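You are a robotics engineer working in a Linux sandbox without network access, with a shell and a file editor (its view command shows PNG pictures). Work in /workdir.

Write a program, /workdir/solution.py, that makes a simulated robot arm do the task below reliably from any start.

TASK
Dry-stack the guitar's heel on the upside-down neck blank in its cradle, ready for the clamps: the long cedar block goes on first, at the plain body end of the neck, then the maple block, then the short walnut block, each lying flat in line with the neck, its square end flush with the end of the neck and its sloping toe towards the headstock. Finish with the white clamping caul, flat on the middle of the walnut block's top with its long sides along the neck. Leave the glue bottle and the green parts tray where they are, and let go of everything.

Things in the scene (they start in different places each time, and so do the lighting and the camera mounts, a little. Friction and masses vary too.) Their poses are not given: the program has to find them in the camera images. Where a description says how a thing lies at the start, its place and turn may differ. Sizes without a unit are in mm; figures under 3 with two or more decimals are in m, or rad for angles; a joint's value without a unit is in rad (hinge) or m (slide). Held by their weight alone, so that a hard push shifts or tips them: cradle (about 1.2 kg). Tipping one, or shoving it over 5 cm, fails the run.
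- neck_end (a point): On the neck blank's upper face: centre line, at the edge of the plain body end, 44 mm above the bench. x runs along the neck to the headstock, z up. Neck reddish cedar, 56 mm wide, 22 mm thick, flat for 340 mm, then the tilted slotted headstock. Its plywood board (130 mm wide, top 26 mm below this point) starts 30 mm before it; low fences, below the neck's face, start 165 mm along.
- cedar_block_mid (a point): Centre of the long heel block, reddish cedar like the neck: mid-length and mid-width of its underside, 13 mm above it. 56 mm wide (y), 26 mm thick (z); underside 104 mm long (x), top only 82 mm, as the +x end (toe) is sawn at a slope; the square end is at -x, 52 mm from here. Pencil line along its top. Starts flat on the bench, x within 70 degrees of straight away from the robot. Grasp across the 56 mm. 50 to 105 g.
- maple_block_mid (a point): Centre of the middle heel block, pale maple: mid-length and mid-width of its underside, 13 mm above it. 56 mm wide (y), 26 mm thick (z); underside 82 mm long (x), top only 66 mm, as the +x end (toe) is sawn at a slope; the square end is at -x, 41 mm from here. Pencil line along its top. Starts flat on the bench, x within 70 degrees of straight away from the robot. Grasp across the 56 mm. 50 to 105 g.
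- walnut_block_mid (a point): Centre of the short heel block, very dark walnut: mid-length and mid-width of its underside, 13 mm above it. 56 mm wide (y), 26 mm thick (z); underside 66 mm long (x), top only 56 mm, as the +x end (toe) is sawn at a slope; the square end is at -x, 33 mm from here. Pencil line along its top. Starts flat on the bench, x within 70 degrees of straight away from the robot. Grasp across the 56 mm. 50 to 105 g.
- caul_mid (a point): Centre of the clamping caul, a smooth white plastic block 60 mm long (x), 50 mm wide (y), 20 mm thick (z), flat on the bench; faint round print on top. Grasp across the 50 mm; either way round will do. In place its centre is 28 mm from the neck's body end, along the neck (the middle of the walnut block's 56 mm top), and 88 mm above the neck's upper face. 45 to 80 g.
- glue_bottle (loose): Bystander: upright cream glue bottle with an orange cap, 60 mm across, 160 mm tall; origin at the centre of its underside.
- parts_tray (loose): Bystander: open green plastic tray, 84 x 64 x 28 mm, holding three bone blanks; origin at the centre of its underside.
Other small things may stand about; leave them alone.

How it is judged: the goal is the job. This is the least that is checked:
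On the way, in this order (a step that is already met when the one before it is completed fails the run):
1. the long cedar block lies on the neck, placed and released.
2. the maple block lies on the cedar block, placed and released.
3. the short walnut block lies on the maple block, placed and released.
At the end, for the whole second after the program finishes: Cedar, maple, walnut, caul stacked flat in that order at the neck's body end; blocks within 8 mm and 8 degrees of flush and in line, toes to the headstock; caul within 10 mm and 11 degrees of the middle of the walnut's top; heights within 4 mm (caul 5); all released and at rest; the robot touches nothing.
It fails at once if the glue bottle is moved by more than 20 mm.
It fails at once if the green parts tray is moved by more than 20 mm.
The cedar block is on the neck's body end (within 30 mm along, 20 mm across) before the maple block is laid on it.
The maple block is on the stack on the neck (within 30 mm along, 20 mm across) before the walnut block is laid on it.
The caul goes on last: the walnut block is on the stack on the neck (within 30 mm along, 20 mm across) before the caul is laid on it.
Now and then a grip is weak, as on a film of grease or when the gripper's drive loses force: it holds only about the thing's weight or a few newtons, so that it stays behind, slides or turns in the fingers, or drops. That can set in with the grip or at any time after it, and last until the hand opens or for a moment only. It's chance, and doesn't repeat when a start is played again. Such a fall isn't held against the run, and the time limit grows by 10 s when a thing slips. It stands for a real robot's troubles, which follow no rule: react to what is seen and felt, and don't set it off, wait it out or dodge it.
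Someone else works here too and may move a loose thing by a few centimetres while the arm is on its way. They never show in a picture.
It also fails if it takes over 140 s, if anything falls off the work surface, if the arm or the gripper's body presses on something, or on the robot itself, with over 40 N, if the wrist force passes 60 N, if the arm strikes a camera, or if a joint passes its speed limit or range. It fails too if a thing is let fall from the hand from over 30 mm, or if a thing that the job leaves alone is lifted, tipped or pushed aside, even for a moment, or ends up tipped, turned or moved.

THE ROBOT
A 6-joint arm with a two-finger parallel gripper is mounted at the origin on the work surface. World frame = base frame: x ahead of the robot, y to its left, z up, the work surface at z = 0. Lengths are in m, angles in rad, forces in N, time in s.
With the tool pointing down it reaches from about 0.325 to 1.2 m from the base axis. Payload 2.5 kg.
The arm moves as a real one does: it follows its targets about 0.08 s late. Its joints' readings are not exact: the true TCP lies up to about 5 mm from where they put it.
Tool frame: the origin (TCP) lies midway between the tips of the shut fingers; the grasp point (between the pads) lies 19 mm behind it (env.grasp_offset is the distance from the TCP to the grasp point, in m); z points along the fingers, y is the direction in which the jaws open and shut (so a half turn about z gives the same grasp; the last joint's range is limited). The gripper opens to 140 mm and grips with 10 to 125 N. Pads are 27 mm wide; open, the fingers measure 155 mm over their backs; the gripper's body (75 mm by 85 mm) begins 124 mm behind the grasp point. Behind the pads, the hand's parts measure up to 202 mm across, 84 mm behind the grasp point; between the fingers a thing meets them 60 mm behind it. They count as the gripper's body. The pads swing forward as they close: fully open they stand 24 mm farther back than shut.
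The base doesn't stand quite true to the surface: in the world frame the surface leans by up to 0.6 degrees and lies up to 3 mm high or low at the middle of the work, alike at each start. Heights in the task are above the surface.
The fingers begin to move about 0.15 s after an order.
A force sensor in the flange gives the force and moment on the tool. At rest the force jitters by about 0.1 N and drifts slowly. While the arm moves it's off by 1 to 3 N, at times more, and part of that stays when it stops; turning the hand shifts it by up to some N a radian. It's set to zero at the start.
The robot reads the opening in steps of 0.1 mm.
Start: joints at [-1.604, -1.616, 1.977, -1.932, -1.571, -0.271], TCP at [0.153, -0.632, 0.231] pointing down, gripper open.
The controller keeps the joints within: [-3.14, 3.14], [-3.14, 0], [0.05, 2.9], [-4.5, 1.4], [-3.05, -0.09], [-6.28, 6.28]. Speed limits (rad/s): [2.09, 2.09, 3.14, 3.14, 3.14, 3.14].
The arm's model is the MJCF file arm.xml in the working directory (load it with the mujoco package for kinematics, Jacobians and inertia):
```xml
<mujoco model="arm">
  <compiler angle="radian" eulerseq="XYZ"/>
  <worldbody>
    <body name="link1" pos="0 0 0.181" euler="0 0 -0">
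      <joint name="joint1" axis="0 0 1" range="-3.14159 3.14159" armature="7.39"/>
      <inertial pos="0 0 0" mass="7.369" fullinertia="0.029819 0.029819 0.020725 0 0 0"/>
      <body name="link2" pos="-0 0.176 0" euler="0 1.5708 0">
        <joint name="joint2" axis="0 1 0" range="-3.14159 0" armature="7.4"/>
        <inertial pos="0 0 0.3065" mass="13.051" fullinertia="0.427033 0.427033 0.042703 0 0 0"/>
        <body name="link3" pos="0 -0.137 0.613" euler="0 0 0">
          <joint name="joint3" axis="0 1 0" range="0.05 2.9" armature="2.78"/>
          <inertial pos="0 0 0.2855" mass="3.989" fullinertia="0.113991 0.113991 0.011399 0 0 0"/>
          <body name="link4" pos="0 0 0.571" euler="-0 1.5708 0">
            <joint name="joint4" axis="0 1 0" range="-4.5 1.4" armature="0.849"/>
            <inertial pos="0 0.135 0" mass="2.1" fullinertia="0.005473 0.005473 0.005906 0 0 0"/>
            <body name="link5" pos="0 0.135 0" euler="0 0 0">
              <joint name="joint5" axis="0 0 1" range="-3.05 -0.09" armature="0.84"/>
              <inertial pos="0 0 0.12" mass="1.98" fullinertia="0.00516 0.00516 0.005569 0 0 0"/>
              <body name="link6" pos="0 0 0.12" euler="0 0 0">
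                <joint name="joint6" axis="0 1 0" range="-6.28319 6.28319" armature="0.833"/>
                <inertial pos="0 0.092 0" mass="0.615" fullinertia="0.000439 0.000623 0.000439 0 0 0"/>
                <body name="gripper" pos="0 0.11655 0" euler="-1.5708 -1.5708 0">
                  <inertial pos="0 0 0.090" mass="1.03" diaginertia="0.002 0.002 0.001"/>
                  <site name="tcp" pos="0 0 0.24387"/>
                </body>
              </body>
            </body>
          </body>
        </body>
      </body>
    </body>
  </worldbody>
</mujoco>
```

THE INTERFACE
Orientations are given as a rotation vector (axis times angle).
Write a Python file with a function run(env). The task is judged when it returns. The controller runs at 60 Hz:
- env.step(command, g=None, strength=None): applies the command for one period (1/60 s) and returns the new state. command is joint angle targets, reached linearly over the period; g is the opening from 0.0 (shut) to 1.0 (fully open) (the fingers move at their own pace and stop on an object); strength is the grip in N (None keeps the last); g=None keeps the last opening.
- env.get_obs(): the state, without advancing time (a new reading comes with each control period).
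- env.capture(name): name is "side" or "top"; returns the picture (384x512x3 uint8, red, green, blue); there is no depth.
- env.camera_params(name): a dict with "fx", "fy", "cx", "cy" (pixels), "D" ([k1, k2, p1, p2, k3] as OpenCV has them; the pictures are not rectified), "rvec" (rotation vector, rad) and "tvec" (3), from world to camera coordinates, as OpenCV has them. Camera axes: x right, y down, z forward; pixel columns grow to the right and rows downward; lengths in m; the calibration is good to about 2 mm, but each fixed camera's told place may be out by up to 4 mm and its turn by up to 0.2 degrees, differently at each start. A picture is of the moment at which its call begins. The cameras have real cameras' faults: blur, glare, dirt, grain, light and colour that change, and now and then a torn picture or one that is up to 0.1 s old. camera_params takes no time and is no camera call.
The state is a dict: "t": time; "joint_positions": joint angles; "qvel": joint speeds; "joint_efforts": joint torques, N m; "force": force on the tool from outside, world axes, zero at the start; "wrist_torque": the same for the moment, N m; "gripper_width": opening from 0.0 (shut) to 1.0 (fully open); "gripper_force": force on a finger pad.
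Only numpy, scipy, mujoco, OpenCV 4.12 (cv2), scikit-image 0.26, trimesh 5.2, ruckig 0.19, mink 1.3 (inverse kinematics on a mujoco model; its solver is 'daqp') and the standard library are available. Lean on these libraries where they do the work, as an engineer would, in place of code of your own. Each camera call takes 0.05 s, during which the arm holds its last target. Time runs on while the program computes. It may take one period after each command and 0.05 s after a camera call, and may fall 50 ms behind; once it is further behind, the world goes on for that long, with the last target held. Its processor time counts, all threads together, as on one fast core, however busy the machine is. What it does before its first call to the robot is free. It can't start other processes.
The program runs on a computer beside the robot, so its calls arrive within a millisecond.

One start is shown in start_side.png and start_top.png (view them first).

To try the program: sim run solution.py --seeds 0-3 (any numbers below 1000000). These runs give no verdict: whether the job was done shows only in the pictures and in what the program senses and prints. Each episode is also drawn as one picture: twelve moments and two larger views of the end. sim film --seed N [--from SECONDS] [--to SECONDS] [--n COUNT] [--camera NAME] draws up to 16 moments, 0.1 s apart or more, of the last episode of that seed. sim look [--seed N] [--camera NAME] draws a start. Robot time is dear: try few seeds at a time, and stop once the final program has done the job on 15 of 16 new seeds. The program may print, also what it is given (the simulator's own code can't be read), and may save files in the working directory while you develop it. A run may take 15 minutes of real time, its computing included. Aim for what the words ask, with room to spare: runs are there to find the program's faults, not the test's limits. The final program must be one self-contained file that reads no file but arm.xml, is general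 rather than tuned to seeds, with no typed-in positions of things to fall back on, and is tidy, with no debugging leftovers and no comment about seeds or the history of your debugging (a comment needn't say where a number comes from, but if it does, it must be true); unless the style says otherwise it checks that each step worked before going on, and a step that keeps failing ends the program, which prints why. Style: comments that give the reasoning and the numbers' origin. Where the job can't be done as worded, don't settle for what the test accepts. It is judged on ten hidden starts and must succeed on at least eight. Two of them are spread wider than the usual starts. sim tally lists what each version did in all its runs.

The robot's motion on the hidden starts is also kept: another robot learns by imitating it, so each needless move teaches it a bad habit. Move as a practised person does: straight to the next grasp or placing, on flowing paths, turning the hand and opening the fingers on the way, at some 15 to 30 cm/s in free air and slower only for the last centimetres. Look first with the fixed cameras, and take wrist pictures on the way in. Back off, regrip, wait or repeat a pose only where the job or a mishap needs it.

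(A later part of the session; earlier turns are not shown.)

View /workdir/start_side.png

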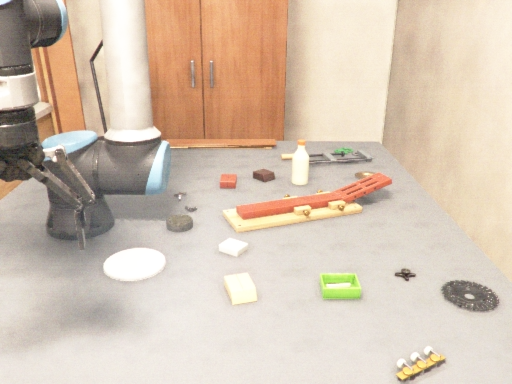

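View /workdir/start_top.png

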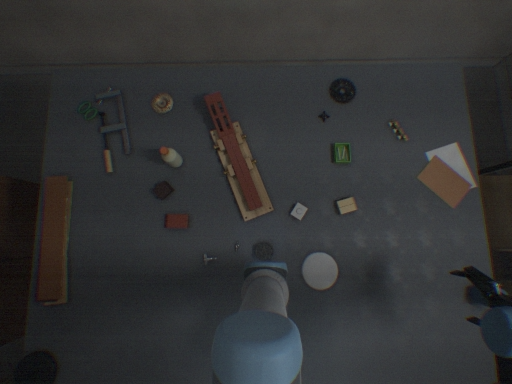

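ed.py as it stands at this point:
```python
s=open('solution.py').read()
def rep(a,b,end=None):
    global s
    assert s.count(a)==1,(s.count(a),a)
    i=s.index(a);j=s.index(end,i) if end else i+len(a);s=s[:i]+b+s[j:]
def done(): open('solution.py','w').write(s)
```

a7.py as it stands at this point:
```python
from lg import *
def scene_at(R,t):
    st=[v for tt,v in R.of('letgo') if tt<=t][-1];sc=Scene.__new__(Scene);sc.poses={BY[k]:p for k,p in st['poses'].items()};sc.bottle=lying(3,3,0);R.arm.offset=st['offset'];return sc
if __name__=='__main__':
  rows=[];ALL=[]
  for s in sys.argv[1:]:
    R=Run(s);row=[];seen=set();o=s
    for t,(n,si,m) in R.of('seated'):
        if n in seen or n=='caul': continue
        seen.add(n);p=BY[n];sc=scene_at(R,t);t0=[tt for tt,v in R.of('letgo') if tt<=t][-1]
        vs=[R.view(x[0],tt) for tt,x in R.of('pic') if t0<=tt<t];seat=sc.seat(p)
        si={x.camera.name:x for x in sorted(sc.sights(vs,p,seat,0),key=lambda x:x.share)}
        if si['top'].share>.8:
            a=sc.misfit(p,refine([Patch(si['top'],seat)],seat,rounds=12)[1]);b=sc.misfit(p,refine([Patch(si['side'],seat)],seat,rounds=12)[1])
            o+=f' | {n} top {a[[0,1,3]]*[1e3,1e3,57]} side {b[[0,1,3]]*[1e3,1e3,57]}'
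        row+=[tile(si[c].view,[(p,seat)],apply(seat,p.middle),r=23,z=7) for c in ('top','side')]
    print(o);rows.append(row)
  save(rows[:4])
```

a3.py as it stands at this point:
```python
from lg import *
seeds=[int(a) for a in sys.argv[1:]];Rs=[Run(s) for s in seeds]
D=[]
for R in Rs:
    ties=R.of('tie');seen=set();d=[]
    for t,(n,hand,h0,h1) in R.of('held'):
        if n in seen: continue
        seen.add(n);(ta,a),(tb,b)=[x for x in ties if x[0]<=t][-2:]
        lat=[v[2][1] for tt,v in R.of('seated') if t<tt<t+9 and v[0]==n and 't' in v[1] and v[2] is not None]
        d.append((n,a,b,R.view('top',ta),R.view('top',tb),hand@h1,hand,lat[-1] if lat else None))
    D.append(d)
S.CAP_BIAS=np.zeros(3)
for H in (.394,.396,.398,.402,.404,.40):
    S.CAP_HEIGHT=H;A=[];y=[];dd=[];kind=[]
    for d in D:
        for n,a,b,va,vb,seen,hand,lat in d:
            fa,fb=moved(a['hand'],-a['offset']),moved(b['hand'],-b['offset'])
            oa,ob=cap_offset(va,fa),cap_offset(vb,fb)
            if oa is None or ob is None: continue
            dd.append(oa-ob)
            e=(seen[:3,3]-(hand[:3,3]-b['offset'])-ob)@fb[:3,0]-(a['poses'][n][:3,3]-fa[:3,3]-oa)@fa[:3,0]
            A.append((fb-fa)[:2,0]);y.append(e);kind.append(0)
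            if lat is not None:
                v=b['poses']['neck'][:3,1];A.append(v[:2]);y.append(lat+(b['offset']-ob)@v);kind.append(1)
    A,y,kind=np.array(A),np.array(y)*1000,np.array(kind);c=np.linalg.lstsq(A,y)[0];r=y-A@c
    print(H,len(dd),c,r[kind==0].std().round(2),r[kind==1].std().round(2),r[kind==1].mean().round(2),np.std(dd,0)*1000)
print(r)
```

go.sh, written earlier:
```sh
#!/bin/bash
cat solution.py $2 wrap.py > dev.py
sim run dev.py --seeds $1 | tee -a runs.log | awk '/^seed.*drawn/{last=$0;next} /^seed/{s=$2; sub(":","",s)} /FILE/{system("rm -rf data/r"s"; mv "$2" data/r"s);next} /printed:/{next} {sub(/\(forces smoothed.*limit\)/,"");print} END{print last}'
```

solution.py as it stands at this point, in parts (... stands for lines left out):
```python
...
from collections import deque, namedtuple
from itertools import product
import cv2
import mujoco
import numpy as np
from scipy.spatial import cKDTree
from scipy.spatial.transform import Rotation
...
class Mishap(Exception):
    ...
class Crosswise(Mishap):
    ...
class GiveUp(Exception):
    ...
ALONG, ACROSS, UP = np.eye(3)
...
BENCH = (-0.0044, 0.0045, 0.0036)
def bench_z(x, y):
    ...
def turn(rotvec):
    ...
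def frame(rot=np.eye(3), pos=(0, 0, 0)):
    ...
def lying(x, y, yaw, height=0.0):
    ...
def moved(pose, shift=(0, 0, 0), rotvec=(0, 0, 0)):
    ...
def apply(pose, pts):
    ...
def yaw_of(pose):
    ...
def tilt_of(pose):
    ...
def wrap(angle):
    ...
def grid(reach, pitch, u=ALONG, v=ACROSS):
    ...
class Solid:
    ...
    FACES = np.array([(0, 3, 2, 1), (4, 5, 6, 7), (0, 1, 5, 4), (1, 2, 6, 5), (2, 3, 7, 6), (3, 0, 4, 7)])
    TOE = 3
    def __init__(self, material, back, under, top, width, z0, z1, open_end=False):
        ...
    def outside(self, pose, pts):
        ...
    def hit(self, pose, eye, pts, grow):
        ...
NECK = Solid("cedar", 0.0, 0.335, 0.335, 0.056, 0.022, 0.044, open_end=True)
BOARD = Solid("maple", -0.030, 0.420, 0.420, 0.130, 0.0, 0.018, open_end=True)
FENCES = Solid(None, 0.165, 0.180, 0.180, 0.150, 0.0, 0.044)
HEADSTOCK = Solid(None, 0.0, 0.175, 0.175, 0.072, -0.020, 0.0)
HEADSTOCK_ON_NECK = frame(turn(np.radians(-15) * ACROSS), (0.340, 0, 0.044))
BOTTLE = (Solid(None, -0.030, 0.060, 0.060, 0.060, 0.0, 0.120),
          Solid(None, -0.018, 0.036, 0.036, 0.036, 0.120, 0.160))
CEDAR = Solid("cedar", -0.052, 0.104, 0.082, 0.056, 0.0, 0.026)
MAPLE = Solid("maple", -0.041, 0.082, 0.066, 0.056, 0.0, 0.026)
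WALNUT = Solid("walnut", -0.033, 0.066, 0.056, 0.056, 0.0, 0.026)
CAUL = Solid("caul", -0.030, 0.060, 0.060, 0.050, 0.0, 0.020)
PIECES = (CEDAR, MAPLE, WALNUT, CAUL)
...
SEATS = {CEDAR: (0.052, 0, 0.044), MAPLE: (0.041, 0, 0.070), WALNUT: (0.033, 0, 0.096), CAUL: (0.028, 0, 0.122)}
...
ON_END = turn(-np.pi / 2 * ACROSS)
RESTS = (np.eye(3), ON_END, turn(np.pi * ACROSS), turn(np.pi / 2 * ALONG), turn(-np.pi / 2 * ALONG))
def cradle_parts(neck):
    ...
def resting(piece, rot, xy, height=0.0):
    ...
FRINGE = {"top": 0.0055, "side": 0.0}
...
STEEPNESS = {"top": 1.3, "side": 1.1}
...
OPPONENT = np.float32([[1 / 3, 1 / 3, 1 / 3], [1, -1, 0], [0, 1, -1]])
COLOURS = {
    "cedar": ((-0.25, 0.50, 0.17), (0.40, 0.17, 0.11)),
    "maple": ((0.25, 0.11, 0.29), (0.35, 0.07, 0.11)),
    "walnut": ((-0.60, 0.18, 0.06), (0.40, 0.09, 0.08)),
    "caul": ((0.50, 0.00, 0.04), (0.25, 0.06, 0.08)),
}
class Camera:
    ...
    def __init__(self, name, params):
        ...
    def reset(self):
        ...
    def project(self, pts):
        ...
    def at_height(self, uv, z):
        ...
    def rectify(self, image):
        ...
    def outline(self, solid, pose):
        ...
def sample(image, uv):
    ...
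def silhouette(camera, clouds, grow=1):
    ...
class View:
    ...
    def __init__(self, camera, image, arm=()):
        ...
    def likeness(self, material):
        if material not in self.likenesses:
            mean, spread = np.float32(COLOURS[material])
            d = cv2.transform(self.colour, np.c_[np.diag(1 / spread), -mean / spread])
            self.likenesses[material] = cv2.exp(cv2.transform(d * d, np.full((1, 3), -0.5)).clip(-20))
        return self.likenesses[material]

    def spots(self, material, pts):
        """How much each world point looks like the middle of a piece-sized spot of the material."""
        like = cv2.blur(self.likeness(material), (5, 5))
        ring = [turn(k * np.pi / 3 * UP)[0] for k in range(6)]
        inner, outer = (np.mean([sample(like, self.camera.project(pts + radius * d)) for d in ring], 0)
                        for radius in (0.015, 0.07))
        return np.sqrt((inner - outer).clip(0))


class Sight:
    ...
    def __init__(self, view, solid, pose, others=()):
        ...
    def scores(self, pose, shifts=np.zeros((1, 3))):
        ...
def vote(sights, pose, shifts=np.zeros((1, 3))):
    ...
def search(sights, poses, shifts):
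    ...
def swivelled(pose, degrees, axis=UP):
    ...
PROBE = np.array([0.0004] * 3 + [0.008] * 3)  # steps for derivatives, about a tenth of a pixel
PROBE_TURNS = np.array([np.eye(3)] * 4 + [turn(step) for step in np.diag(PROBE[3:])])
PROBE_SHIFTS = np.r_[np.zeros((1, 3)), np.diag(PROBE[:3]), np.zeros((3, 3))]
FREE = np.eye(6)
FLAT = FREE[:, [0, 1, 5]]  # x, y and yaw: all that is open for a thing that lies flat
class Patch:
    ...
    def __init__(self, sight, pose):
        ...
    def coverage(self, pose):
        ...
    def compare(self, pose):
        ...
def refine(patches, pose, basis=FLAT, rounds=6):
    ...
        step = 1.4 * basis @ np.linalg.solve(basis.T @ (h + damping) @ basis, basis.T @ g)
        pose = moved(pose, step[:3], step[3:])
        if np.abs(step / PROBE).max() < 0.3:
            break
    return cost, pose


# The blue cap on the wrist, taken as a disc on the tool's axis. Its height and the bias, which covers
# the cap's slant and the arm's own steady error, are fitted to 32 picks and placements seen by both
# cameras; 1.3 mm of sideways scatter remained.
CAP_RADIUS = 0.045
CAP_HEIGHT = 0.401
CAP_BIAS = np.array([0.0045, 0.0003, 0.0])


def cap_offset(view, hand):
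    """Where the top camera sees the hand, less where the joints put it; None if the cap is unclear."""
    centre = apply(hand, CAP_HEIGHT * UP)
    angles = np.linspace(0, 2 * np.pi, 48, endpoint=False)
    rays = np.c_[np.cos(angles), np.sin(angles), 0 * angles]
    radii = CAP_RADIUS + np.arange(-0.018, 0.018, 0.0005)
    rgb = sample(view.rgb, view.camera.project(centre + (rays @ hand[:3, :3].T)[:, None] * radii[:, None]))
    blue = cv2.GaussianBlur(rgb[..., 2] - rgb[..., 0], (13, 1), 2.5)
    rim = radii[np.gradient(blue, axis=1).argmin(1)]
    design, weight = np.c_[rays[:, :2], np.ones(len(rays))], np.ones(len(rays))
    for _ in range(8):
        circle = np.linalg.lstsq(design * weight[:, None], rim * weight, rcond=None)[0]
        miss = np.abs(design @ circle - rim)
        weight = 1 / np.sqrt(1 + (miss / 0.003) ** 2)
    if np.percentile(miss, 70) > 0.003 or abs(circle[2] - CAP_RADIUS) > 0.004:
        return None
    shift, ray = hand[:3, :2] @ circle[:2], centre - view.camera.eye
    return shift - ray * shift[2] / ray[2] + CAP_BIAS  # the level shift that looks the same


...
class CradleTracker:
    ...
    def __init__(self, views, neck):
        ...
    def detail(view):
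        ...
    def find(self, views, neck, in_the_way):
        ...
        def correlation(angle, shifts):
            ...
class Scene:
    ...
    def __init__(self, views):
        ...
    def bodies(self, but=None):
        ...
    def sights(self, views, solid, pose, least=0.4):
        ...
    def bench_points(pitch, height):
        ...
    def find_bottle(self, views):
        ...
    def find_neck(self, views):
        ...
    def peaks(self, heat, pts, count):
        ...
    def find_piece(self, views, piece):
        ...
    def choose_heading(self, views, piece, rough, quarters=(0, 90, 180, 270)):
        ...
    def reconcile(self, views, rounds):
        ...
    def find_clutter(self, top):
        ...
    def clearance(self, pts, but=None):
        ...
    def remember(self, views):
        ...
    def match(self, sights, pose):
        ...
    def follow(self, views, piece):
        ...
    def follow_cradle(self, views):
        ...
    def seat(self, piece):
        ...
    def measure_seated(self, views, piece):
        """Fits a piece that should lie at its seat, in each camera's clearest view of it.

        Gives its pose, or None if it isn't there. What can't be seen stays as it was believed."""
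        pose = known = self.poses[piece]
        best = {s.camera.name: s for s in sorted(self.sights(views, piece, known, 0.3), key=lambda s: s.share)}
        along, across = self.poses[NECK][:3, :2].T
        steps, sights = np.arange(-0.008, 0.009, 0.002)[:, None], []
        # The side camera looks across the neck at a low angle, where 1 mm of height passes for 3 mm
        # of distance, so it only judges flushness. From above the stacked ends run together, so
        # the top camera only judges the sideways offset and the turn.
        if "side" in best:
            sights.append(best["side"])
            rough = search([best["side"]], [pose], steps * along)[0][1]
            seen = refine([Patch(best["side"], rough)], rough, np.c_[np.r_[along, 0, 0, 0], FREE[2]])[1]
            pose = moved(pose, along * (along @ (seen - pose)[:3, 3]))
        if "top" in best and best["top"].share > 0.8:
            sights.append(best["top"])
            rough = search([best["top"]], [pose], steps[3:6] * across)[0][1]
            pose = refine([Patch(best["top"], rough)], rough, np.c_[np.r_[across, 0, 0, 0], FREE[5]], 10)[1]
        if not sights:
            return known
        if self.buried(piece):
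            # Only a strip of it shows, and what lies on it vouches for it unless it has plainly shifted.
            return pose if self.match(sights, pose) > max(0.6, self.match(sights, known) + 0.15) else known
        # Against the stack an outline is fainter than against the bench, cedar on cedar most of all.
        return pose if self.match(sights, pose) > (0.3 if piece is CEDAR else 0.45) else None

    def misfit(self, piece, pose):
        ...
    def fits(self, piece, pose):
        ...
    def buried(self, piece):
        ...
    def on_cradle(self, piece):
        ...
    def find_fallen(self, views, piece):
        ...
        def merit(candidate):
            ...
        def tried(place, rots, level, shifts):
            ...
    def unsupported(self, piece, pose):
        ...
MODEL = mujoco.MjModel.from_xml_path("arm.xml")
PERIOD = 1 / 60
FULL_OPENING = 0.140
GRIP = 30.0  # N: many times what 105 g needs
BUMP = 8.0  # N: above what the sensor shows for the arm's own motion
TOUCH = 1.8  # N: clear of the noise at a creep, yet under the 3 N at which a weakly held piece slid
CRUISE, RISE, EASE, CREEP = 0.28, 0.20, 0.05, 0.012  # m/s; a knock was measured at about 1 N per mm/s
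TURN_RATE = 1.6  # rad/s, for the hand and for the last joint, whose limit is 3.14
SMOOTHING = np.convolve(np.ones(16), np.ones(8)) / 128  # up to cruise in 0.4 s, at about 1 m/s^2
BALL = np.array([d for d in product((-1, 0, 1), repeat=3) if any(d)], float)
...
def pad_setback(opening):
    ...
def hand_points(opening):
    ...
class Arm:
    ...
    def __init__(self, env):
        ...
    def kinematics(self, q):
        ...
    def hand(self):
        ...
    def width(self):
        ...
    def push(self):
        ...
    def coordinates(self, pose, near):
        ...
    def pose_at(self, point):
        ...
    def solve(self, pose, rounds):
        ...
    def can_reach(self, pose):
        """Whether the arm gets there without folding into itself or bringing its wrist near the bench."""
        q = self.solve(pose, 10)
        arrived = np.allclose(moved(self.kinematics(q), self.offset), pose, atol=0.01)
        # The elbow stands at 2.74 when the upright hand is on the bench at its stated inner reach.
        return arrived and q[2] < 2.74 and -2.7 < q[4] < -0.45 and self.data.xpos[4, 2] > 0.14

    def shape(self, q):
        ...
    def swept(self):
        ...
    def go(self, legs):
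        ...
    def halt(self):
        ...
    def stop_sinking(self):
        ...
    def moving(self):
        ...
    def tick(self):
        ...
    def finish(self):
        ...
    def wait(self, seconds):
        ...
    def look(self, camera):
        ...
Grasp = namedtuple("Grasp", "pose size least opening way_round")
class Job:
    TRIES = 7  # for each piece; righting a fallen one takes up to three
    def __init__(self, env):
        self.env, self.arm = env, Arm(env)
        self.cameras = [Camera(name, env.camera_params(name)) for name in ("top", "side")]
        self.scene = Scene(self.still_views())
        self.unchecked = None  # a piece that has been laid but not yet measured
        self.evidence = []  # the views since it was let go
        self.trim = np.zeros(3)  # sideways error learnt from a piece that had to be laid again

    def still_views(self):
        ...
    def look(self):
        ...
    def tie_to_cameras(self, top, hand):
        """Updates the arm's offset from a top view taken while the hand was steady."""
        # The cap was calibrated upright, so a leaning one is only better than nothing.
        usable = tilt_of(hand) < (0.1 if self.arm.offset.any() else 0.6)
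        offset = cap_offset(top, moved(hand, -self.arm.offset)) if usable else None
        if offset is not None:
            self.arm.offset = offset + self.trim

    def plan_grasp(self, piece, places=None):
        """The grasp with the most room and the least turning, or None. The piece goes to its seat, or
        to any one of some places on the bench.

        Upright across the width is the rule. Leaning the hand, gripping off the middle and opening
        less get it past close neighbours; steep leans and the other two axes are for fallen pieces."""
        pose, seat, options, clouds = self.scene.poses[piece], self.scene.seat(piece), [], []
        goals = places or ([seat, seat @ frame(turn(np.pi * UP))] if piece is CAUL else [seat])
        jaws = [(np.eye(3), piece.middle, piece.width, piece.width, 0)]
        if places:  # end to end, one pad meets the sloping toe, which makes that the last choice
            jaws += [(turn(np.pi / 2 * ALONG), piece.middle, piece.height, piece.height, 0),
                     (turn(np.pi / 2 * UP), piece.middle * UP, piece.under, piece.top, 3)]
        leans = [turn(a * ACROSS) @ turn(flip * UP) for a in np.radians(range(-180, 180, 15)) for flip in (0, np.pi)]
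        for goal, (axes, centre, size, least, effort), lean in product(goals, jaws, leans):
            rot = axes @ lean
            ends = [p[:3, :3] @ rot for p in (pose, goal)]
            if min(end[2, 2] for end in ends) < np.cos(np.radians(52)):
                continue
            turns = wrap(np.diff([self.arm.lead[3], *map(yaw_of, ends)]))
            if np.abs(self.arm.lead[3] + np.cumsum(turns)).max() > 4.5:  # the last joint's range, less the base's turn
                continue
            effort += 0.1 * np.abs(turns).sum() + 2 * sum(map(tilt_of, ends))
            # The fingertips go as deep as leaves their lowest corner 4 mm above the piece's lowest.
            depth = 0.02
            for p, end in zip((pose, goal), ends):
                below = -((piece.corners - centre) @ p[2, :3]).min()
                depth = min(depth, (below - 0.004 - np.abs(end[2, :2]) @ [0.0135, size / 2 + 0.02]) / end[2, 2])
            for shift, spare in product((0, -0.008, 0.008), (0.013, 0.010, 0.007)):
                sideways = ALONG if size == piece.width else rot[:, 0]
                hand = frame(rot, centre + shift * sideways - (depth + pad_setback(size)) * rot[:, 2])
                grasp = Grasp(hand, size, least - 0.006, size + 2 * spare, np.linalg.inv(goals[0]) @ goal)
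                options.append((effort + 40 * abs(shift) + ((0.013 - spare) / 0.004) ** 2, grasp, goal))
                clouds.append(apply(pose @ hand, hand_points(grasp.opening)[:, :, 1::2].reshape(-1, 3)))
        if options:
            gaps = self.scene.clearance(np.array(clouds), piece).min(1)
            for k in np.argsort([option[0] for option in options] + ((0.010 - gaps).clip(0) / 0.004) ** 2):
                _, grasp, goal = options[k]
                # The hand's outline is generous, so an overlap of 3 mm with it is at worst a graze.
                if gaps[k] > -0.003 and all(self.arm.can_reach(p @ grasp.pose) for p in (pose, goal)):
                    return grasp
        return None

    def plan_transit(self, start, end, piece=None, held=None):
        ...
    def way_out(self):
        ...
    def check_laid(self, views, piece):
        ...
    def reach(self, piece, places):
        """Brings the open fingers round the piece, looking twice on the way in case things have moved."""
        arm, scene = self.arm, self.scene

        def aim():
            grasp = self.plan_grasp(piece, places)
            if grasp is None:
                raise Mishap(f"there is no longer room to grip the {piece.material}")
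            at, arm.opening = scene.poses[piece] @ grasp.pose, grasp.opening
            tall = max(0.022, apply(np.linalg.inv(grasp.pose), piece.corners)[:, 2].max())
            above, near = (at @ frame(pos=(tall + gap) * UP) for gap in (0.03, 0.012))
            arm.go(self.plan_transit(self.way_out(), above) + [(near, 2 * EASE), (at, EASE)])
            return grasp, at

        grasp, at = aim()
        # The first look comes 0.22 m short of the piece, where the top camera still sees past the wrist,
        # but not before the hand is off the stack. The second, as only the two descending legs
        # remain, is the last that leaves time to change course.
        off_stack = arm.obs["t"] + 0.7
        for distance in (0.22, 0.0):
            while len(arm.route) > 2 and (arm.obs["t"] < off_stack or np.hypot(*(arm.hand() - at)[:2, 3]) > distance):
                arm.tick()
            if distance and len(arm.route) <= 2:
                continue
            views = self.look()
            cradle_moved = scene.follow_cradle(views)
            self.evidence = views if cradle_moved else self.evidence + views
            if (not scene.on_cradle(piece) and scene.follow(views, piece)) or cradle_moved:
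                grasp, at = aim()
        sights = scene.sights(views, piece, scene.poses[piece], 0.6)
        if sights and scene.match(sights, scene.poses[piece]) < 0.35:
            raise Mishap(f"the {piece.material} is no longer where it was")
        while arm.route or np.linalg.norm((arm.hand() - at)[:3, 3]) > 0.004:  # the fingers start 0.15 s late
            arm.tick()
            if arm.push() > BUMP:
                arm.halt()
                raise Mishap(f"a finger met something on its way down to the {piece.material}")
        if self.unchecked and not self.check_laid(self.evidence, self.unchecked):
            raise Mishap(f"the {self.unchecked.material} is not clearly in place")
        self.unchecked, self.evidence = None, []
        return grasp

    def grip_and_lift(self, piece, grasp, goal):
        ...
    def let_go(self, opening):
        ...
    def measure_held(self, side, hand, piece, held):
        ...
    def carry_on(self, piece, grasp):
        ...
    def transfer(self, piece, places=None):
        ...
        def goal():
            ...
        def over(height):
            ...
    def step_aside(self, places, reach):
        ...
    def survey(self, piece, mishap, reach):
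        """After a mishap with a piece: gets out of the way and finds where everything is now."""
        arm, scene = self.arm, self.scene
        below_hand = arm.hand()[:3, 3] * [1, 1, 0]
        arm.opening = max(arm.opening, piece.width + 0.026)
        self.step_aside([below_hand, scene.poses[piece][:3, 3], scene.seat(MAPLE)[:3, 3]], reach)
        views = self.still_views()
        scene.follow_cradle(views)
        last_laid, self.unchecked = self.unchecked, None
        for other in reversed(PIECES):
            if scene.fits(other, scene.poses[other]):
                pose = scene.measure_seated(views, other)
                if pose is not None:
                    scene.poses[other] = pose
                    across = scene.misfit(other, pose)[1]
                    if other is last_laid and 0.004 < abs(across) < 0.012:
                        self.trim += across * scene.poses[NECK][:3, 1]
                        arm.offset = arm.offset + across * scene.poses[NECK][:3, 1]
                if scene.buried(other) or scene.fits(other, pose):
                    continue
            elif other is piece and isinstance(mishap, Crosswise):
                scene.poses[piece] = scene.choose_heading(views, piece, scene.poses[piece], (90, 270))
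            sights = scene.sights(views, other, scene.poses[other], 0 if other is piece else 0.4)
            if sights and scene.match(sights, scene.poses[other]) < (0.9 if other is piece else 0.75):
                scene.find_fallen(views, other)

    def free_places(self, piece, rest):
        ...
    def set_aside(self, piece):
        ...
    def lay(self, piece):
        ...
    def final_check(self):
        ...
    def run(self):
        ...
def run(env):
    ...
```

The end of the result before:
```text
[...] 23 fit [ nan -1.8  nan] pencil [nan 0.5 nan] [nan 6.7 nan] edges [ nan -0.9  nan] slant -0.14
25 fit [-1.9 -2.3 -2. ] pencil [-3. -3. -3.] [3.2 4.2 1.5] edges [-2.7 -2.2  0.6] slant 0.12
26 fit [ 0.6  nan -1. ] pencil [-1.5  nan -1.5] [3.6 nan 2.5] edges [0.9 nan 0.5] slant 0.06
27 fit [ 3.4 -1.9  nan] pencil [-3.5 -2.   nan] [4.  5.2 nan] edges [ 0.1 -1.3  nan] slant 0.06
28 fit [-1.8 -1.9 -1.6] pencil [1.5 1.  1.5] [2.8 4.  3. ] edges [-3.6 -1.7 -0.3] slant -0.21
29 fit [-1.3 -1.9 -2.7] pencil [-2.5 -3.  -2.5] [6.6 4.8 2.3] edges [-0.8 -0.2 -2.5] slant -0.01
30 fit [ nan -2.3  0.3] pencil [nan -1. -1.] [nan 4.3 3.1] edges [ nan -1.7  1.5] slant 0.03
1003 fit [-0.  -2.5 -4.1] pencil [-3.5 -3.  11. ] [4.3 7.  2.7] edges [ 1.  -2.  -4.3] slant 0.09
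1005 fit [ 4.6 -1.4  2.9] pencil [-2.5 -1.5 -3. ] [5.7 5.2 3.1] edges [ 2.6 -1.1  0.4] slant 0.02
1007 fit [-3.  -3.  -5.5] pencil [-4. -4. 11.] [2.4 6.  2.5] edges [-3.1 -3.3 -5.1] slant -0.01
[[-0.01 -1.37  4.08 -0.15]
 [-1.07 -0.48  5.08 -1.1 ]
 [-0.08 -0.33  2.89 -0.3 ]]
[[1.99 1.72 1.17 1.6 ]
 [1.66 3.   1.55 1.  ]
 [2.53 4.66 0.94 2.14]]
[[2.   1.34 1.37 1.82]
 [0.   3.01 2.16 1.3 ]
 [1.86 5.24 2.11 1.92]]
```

```bash
cd /workdir; python - <<'E'
from ed import *
rep('''    def spots(self''','''    def pencil_line(self, block, pose):
        """How far to the side of the pose's centre line the pencil line runs; 0 if none stands out."""
        x, y = np.meshgrid(block.corners[0, 0] + np.arange(0.008, block.top - 0.008, 0.002), np.arange(-32, 33) * 0.0005)
        strip = sample(self.rgb, self.camera.project(apply(pose, np.stack([x, y, 0 * x + block.height], -1))))
        shade = np.log(strip.mean((1, 2)) + 1)
        dip = (shade[:-28] + shade[28:]) / 2 - shade[14:-14]  # against 7 mm to either side; lines gave 1 to 7 %
        k = dip.argmax()
        return y[14 + k, 0] if 0 < k < len(dip) - 1 and dip[k] > 0.01 else 0.0

    def spots(self''')
rep("""FREE[5]], 10)[1]
""","""FREE[5]], 10)[1]
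            if piece is not CAUL:  # slivers of the sides below pull the outline by some millimetres
                pose = moved(pose, across * best["top"].view.pencil_line(piece, pose))
""")
rep("stands at 2.74","stands at 2.75");rep("q[2] < 2.74","q[2] < 2.75")
done()
E
cat > a3.py <<'E'
from a7 import *
D=[]
for s in [4,5,6,9,10,12,13,14,15,16,17,18,19,20,21,22,23,25,26,27,28,29,30,1003,1005,1007]:
    R=Run(s);ties=R.of('tie');seen=set();o=[]
    for t,(n,hand,h0,h1) in R.of('held'):
        if n in seen or tilt_of(hand)>.1: seen.add(n);continue
        seen.add(n);(ta,a),(tb,b)=[x for x in ties if x[0]<=t][-2:];lat=None
        tt=[tt for tt,v in R.of('seated') if t<tt<t+6 and v[0]==n and 't' in v[1]]
        if tt and n!='caul':
            sc=scene_at(R,tt[0]);t0=[x for x,v in R.of('letgo') if x<=tt[0]][-1]
            p=sc.measure_seated([R.view(x[0],q) for q,x in R.of('pic') if t0<=q<tt[0]],BY[n]);lat=sc.misfit(BY[n],p)[1];o.append(lat*1e3)
        D.append((n,a,b,R.view('top',ta),R.view('top',tb),hand@h1,hand,lat))
    print(s,np.array(o),end='; ')
S.CAP_BIAS=np.zeros(3);print()
B=lambda f:np.c_[np.eye(3)[:,:2],turn(np.arctan2(f[1,3],f[0,3])*UP)[:,:2]]
for cols in ([0,1],[2,3],[0,1,2,3]):
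  for H in (.397,.401,.405,.409):
    S.CAP_HEIGHT=H;A=[];y=[];kind=[]
    for n,a,b,va,vb,seen,hand,lat in D:
        fa,fb=moved(a['hand'],-a['offset']),moved(b['hand'],-b['offset'])
        oa,ob=cap_offset(va,fa),cap_offset(vb,fb)
        if oa is None or ob is None: continue
        A.append(fb[:3,0]@B(fb)-fa[:3,0]@B(fa));y.append((seen[:3,3]-(hand[:3,3]-b['offset'])-ob)@fb[:3,0]-(a['poses'][n][:3,3]-fa[:3,3]-oa)@fa[:3,0]);kind.append(0)
        if lat is not None:
            v=b['poses']['neck'][:3,1];A.append(v@B(fb));y.append(lat+(b['offset']-ob)@v);kind.append(1)
    A,y,kind=np.array(A)[:,cols],np.array(y)*1000,np.array(kind);k=abs(y)<15;A,y,kind=A[k],y[k],kind[k];w=1+kind;c=np.linalg.lstsq(A*w[:,None],y*w)[0];r=y-A@c
    print(cols,H,len(y)-kind.sum(),kind.sum(),c,r[kind==0].std().round(2),r[kind==1].std().round(2),r[kind==1].mean().round(2),abs(r[kind==1]).max().round(1))
E
python a3.py
```

```text
Traceback (most recent call last):
  File "/workdir/a3.py", line 11, in <module>
    p=sc.measure_seated([R.view(x[0],q) for q,x in R.of('pic') if t0<=q<tt[0]],BY[n]);lat=sc.misfit(BY[n],p)[1];o.append(lat*1e3)
  File "/workdir/solution.py", line 713, in measure_seated
    return pose if self.match(sights, pose) > (0.3 if piece is CEDAR else 0.45) else None
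                   ~~~~~~~~~~^^^^^^^^^^^^^^
  File "/workdir/solution.py", line 653, in match
    usual = np.average([self.usual[s.solid, s.camera] for s in sights], 0, [s.share + 1e-6 for s in sights])
                        ^^^^^^^^^^
AttributeError: 'Scene' object has no attribute 'usual'
```

```bash
cd /workdir; sed -i 's/^D=\[\]/D=[];Scene.match=lambda *a:1/' a3.py; python a3.py
```

```text
4 [ 0.1 -0.4 -0.5]; 5 [0.6 0.7 0.4]; 6 [-0.8 -1.2 -1.3]; 9 [-2.2 -3.6 -5.3]; 10 [-0.1  0.5  0.4]; 12 [2.6 2.8]; 13 [-2.  -1.6 -3.5]; 14 [ 0.7 -0.5 -0.5]; 15 [0.4 0.3 0.3]; 16 [-0.7 -0.8  0.1]; 17 [-2.9 -2.2 -2. ]; 18 [0.6 1.1 0.8]; 19 [1.8 2.4]; 20 [-1.6 -2.2 -1.8]; 21 [0.8 0.1]; 22 [-1.7 -1.4 -1.4]; 23 [0.7]; 25 [-2.4 -2.8 -3. ]; 26 [-2. -2.]; 27 [-3.6]; 28 [1.1 1.9]; 29 [-2.3 -2.4 -2.2]; 30 [-1.3 -1.2]; 1003 [-4.  -3.  -4.1]; 1005 [-2.4 -1.4 -2.1]; 1007 [-3.5 -4.  -5.5]; 
[0, 1] 0.397 99 66 [ 5.1 -0.8] 2.01 1.44 -0.15 4.6
[0, 1] 0.401 98 66 [ 6.3 -1. ] 1.75 1.67 -0.08 4.8
[0, 1] 0.405 100 68 [ 7.7 -1.2] 2.24 1.91 -0.03 5.0
[0, 1] 0.409 100 68 [ 9.  -1.4] 3.15 2.18 0.04 5.1
[2, 3] 0.397 99 66 [ 3.1 -0.6] 2.54 1.45 -0.1 4.2
[2, 3] 0.401 98 66 [ 4.8 -0.7] 2.08 1.48 -0.09 4.5
[2, 3] 0.405 100 68 [ 6.5 -0.8] 1.71 1.53 -0.07 4.9
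[2, 3] 0.409 100 68 [ 8.2 -1. ] 1.59 1.59 -0.05 5.0
[0, 1, 2, 3] 0.397 99 66 [ 4.9  0.5  0.1 -1.3] 1.95 1.43 -0.13 4.5
[0, 1, 2, 3] 0.401 98 66 [ 3.3  0.4  2.8 -1.3] 1.72 1.49 -0.1 4.7
[0, 1, 2, 3] 0.405 100 68 [ 1.4  0.3  5.6 -1.2] 1.61 1.54 -0.08 5.0
[0, 1, 2, 3] 0.409 100 68 [-0.5  0.1  8.5 -1.1] 1.6 1.59 -0.05 5.0
```

```bash
cd /workdir; python - <<'E'
from ed import *
rep("# The blue cap on the wrist,","""# The blue cap on the wrist, taken as a disc on the tool's axis. The bias (away from the base, and
# sideways) covers the cap's slant and the arm's own steady error. It and the height are fitted to
# 100 picks and placements seen by the cameras; 1.5 mm of sideways scatter remained.
CAP_RADIUS = 0.045
CAP_HEIGHT = 0.405
CAP_BIAS = np.array([0.0065, -0.0008, 0.0])


""","def cap_offset")
rep("    return shift - ray * shift[2] / ray[2] + CAP_BIAS  # the level shift that looks the same\n","""    level = shift - ray * shift[2] / ray[2]  # the level shift that looks the same
    return level + turn(np.arctan2(hand[1, 3], hand[0, 3]) * UP) @ CAP_BIAS
""")
rep("learnt from a piece that had to be laid again","learnt from the pieces already laid")
rep("    def plan_grasp(",'''    def learn_from(self, piece, gain):
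        """A tilt of the top camera shows only partly at the cap's height, but fully in a laid piece."""
        across = self.scene.misfit(piece, self.scene.poses[piece])[1]
        if abs(across) < 0.008:  # more than that was a knock, not the calibration
            step = gain * across * self.scene.poses[NECK][:3, 1]
            self.trim, self.arm.offset = self.trim + step, self.arm.offset + step

    def plan_grasp(''')
rep("        if self.unchecked and not self.check_laid",'''        if self.unchecked:
            if not self.check_laid(self.evidence, self.unchecked):
                raise Mishap(f"the {self.unchecked.material} is not clearly in place")
            self.learn_from(self.unchecked, 0.4)  # gently, to keep the blocks in line with each other
''',"        self.unchecked, self.evidence = None, []")
rep("                    across = scene.misfit(other","""                    if other is last_laid:
                        self.learn_from(other, 0.7)
""","                if scene.buried(other)")
done()
E
sed -i 's/^        x, y = np.meshgrid(block.corners\[0, 0\] + np.arange(0.008, block.top - 0.008, 0.002), /        x, y = np.meshgrid(block.corners[0, 0] + np.arange(0.008, block.top - 0.008, 0.002),\n                           /' solution.py
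awk 'length>120' solution.py; md5sum solution.py; sim run solution.py --seeds 2000-2007 | sed 's/(forces smoothed.*limit)//' | grep -v printed:
```

```text
06dab15a281a2f277a794d6d7bb8e635  solution.py
seed 2000: ran (31.96 s, 0.71 s of it while the program computed)
  peaks : {'wrist_N': 8.39, 'joint_speed': 0.49}; upsets: ['cradle was moved 18 mm at 3.3 s']
    The cradle has been moved; following it.
    The heel is stacked. Largest errors seen: 1.8 mm along the neck, 0.4 mm across, 0.5 degrees.
seed 2001: ran (28.82 s, 0.75 s of it while the program computed)
  peaks : {'wrist_N': 9.16, 'joint_speed': 0.47}
    The heel is stacked. Largest errors seen: 1.6 mm along the neck, 1.3 mm across, 1.2 degrees.
seed 2002: ran (30.6 s, 0.73 s of it while the program computed)
  peaks : {'wrist_N': 8.43, 'joint_speed': 0.54}
    The grip on the caul is weak; gripping again.
    The grip on the caul is weak; gripping again.
    The heel is stacked. Largest errors seen: 1.2 mm along the neck, 0.7 mm across, 1.2 degrees.
seed 2003: ran (29.26 s, 0.76 s of it while the program computed)
  peaks : {'wrist_N': 9.5, 'joint_speed': 0.67}
    The heel is stacked. Largest errors seen: 1.2 mm along the neck, 0.9 mm across, 1.9 degrees.
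seed 2004: ran (30.95 s, 0.63 s of it while the program computed)
  peaks : {'wrist_N': 11.12, 'joint_speed': 0.46}; upsets: ['cradle was moved 35 mm at 2.9 s']
    The cradle has been moved; following it.
    The heel is stacked. Largest errors seen: 0.6 mm along the neck, 0.3 mm across, 1.2 degrees.
seed 2005: ran (30.11 s, 0.61 s of it while the program computed)
  peaks : {'wrist_N': 10.08, 'joint_speed': 0.66}; upsets: ['cradle was moved 27 mm at 3.0 s']
    The cradle has been moved; following it.
    The heel is stacked. Largest errors seen: 1.0 mm along the neck, 1.3 mm across, 0.9 degrees.
seed 2006: ran (31.02 s, 0.78 s of it while the program computed)
  peaks : {'wrist_N': 10.02, 'joint_speed': 0.64}; upsets: ['cradle was moved 24 mm at 3.4 s']
    The cradle has been moved; following it.
    The heel is stacked. Largest errors seen: 1.1 mm along the neck, 0.4 mm across, 0.6 degrees.
seed 2007: ran (32.18 s, 0.48 s of it while the program computed)
  peaks : {'wrist_N': 8.08, 'joint_speed': 0.53}; upsets: ['cradle was moved 34 mm at 3.3 s']
    The cradle has been moved; following it.
    The heel is stacked. Largest errors seen: 0.5 mm along the neck, 1.8 mm across, 1.9 degrees.
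seed 2000 drawn, picture: /workdir/pics/film_89_2000.png
seed 2001 drawn, picture: /workdir/pics/film_89_2001.png
seed 2002 drawn, picture: /workdir/pics/film_89_2002.png
seed 2003 drawn, picture: /workdir/pics/film_89_2003.png
seed 2004 drawn, picture: /workdir/pics/film_89_2004.png
seed 2005 drawn, picture: /workdir/pics/film_89_2005.png
seed 2006 drawn, picture: /workdir/pics/film_89_2006.png
seed 2007 drawn, picture: /workdir/pics/film_89_2007.png
8 run
```

```bash
cd /workdir; md5sum solution.py; sim run solution.py --seeds 2008-2015 | sed 's/(forces smoothed.*limit)//' | grep -v -e printed: -e drawn; python - <<'E'
import cv2,glob,numpy as np
T=[]
for s in range(2000,2016):
    im=cv2.imread(sorted(glob.glob(f'pics/film_*_{s}.png'))[-1])
    t=cv2.resize(np.hstack([im[800:970,235:365],im[820:990,835:965]]),None,fx=1.9,fy=1.9,interpolation=cv2.INTER_CUBIC);cv2.putText(t,str(s),(4,18),0,.6,(0,255,255),2);T.append(t)
cv2.imwrite('v.png',np.vstack([np.hstack(T[i:i+4]) for i in range(0,16,4)]))
E
sim tally
```

View /workdir/v.png

```text
06dab15a281a2f277a794d6d7bb8e635  solution.py
seed 2008: ran (74.0 s, 12.83 s of it while the program computed)
  peaks : {'wrist_N': 35.0, 'joint_speed': 0.69}
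    The caul has been moved; following it.
    At 25.0 s: a finger met something on its way down to the caul.
    At 33.5 s: the fingers closed to 0 mm, which is not the caul's size.
    At 41.4 s: the fingers closed to 0 mm, which is not the caul's size.
    At 49.2 s: the fingers closed to 0 mm, which is not the caul's size.
    At 56.9 s: the fingers closed to 0 mm, which is not the caul's size.
    At 64.8 s: the fingers closed to 0 mm, which is not the caul's size.
    At 72.7 s: the fingers closed to 0 mm, which is not the caul's size.
    Stopped: the caul is not safely in place after 7 tries.
seed 2009: ran (29.53 s, 0.77 s of it while the program computed)
  peaks : {'wrist_N': 9.43, 'joint_speed': 0.5}; upsets: ['cradle was moved 31 mm at 3.1 s']
    The cradle has been moved; following it.
    The heel is stacked. Largest errors seen: 1.4 mm along the neck, 0.7 mm across, 1.9 degrees.
seed 2010: ran (30.58 s, 0.68 s of it while the program computed)
  peaks : {'wrist_N': 8.91, 'joint_speed': 0.52}
    The grip on the maple is weak; gripping again.
    The heel is stacked. Largest errors seen: 0.9 mm along the neck, 0.7 mm across, 1.1 degrees.
seed 2011: ran (29.12 s, 0.76 s of it while the program computed)
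  peaks : {'wrist_N': 8.2, 'joint_speed': 0.49}; upsets: ['cradle was moved 30 mm at 5.3 s']
    The cradle has been moved; following it.
    The heel is stacked. Largest errors seen: 1.2 mm along the neck, 1.0 mm across, 0.9 degrees.
seed 2012: ran (30.66 s, 0.61 s of it while the program computed)
  peaks : {'wrist_N': 8.85, 'joint_speed': 0.5}
    The heel is stacked. Largest errors seen: 1.1 mm along the neck, 2.6 mm across, 1.4 degrees.
seed 2013: ran (31.0 s, 0.65 s of it while the program computed)
  peaks : {'wrist_N': 10.28, 'joint_speed': 0.45}; upsets: ['cradle was moved 24 mm at 3.3 s']
    The cradle has been moved; following it.
    The heel is stacked. Largest errors seen: 1.2 mm along the neck, 1.5 mm across, 0.9 degrees.
seed 2014: ran (31.12 s, 0.65 s of it while the program computed)
  peaks : {'wrist_N': 8.08, 'joint_speed': 0.65}; upsets: ['cradle was moved 28 mm at 3.9 s']
    The cradle has been moved; following it.
    The heel is stacked. Largest errors seen: 4.0 mm along the neck, 0.9 mm across, 1.4 degrees.
seed 2015: ran (30.56 s, 0.61 s of it while the program computed)
  peaks : {'wrist_N': 10.18, 'joint_speed': 0.49}; upsets: ['cradle was moved 31 mm at 3.3 s']
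    The cradle has been moved; following it.
    The heel is stacked. Largest errors seen: 0.9 mm along the neck, 4.8 mm across, 1.2 degrees.
8 run
versions 1-2: 28 runs
version 3, dev.py: 4 runs, on seeds 0-3; peak wrist force 69 N, highest fall 6 mm, largest shift of a thing to be left alone 0 mm
version 4, dev.py: 4 runs, on seeds 0-3; peak wrist force 31 N, highest fall 0 mm, largest shift of a thing to be left alone 0 mm
version 5, dev.py: 6 runs, on seeds 4-9; peak wrist force 20 N, highest fall 2 mm, largest shift of a thing to be left alone 0 mm
version 6, dev.py: 8 runs, on seeds 9-16; peak wrist force 10 N, highest fall 0 mm, largest shift of a thing to be left alone 0 mm
version 7, dev.py: 6 runs, on seeds 17-22; peak wrist force 42 N, highest fall 18 mm, largest shift of a thing to be left alone 0 mm
version 8, dev.py: 4 runs, on seeds 18-21; peak wrist force 20 N, highest fall 16 mm, largest shift of a thing to be left alone 19 mm
version 9, dev.py: 1 runs, on seeds 18; peak wrist force 10 N, highest fall 13 mm, largest shift of a thing to be left alone 0 mm
version 10, dev.py: 6 runs, on seeds 23-28; peak wrist force 10 N, highest fall 86 mm, largest shift of a thing to be left alone 0 mm
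version 11, dev.py: 3 runs, on seeds 28-30; peak wrist force 11 N, highest fall 0 mm, largest shift of a thing to be left alone 0 mm
version 12, solution.py: 8 runs, on seeds 1000-1007; peak wrist force 14 N, highest fall 0 mm, largest shift of a thing to be left alone 0 mm
version 13, dev.py: 3 runs, on seeds 1003,1005,1007; peak wrist force 11 N, highest fall 0 mm, largest shift of a thing to be left alone 0 mm
version 14, solution.py as it stands: 16 runs, on seeds 2000-2015; peak wrist force 35 N, highest fall 0 mm, largest shift of a thing to be left alone 0 mm
```

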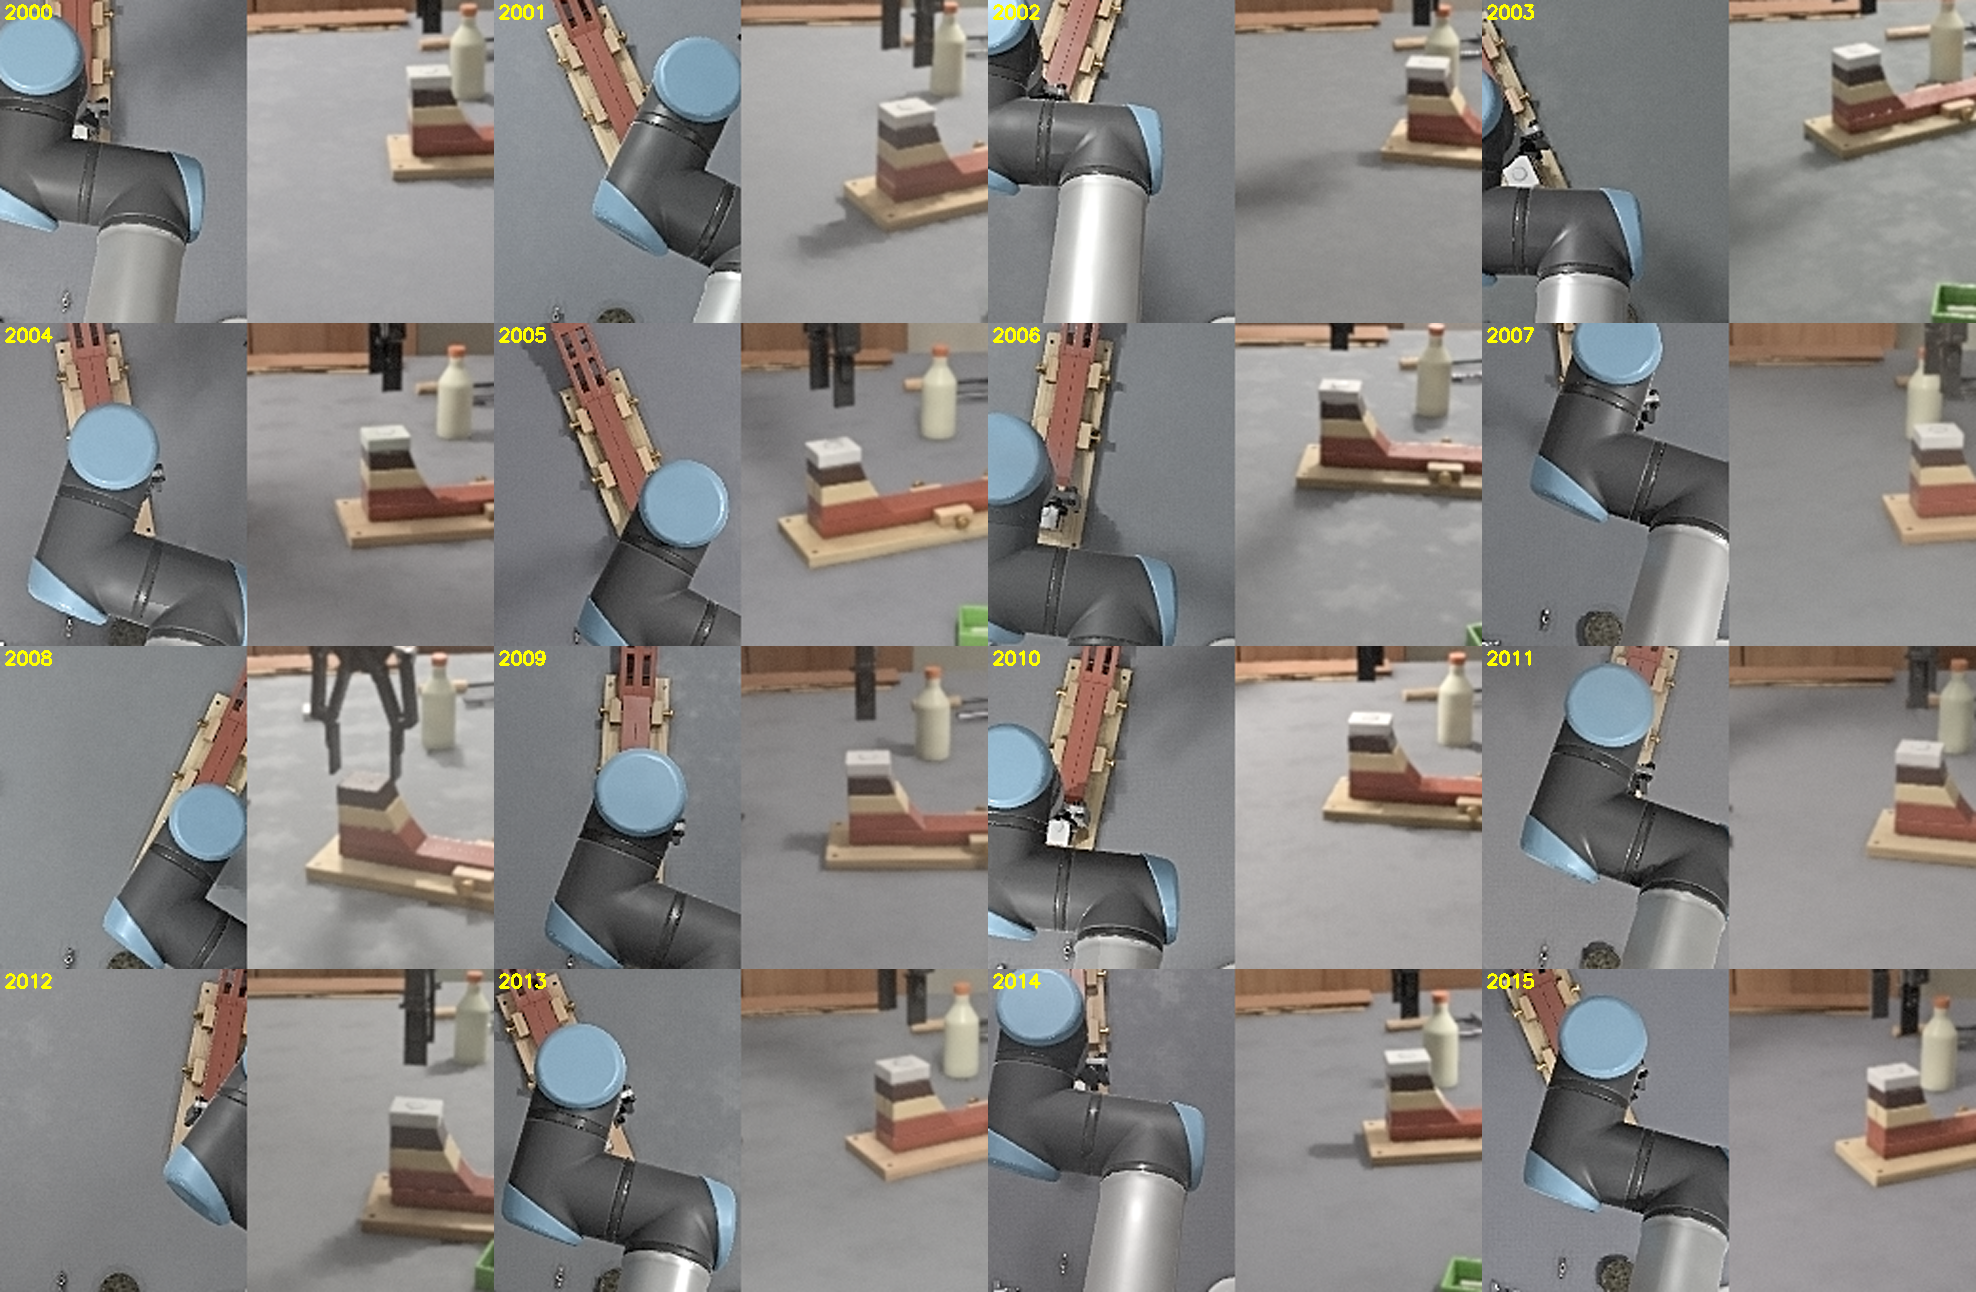

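```bash
cd /workdir; f=$(sim film --seed 2008 --from 22 --to 34 --n 12 | grep -o '/workdir.*png'); cp $f v.png; mkdir -p dev; mv a[0-9]*.py t[0-9].py base.py ca.py dev.py drop.py ed.py fool.py grab.py k.py lg.py mot.py v.py vis.py wrap.py z.py go.sh runs.log v?.png v_*.png data dev/; grep -n -i -E 'seed|debug|open\(|pickle' solution.py; md5sum solution.py; ls
```

View /workdir/v.png

```text
06dab15a281a2f277a794d6d7bb8e635  solution.py
arm.xml
dev
pics
solution.py
start_side.png
start_top.png
v.png
```

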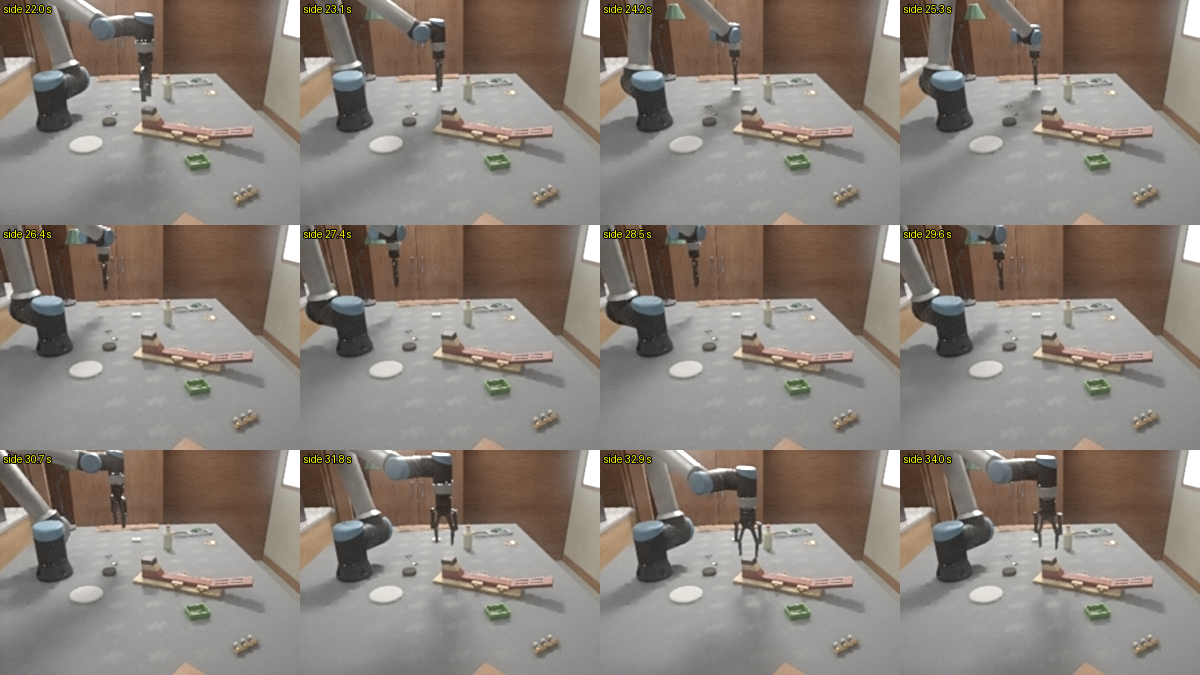

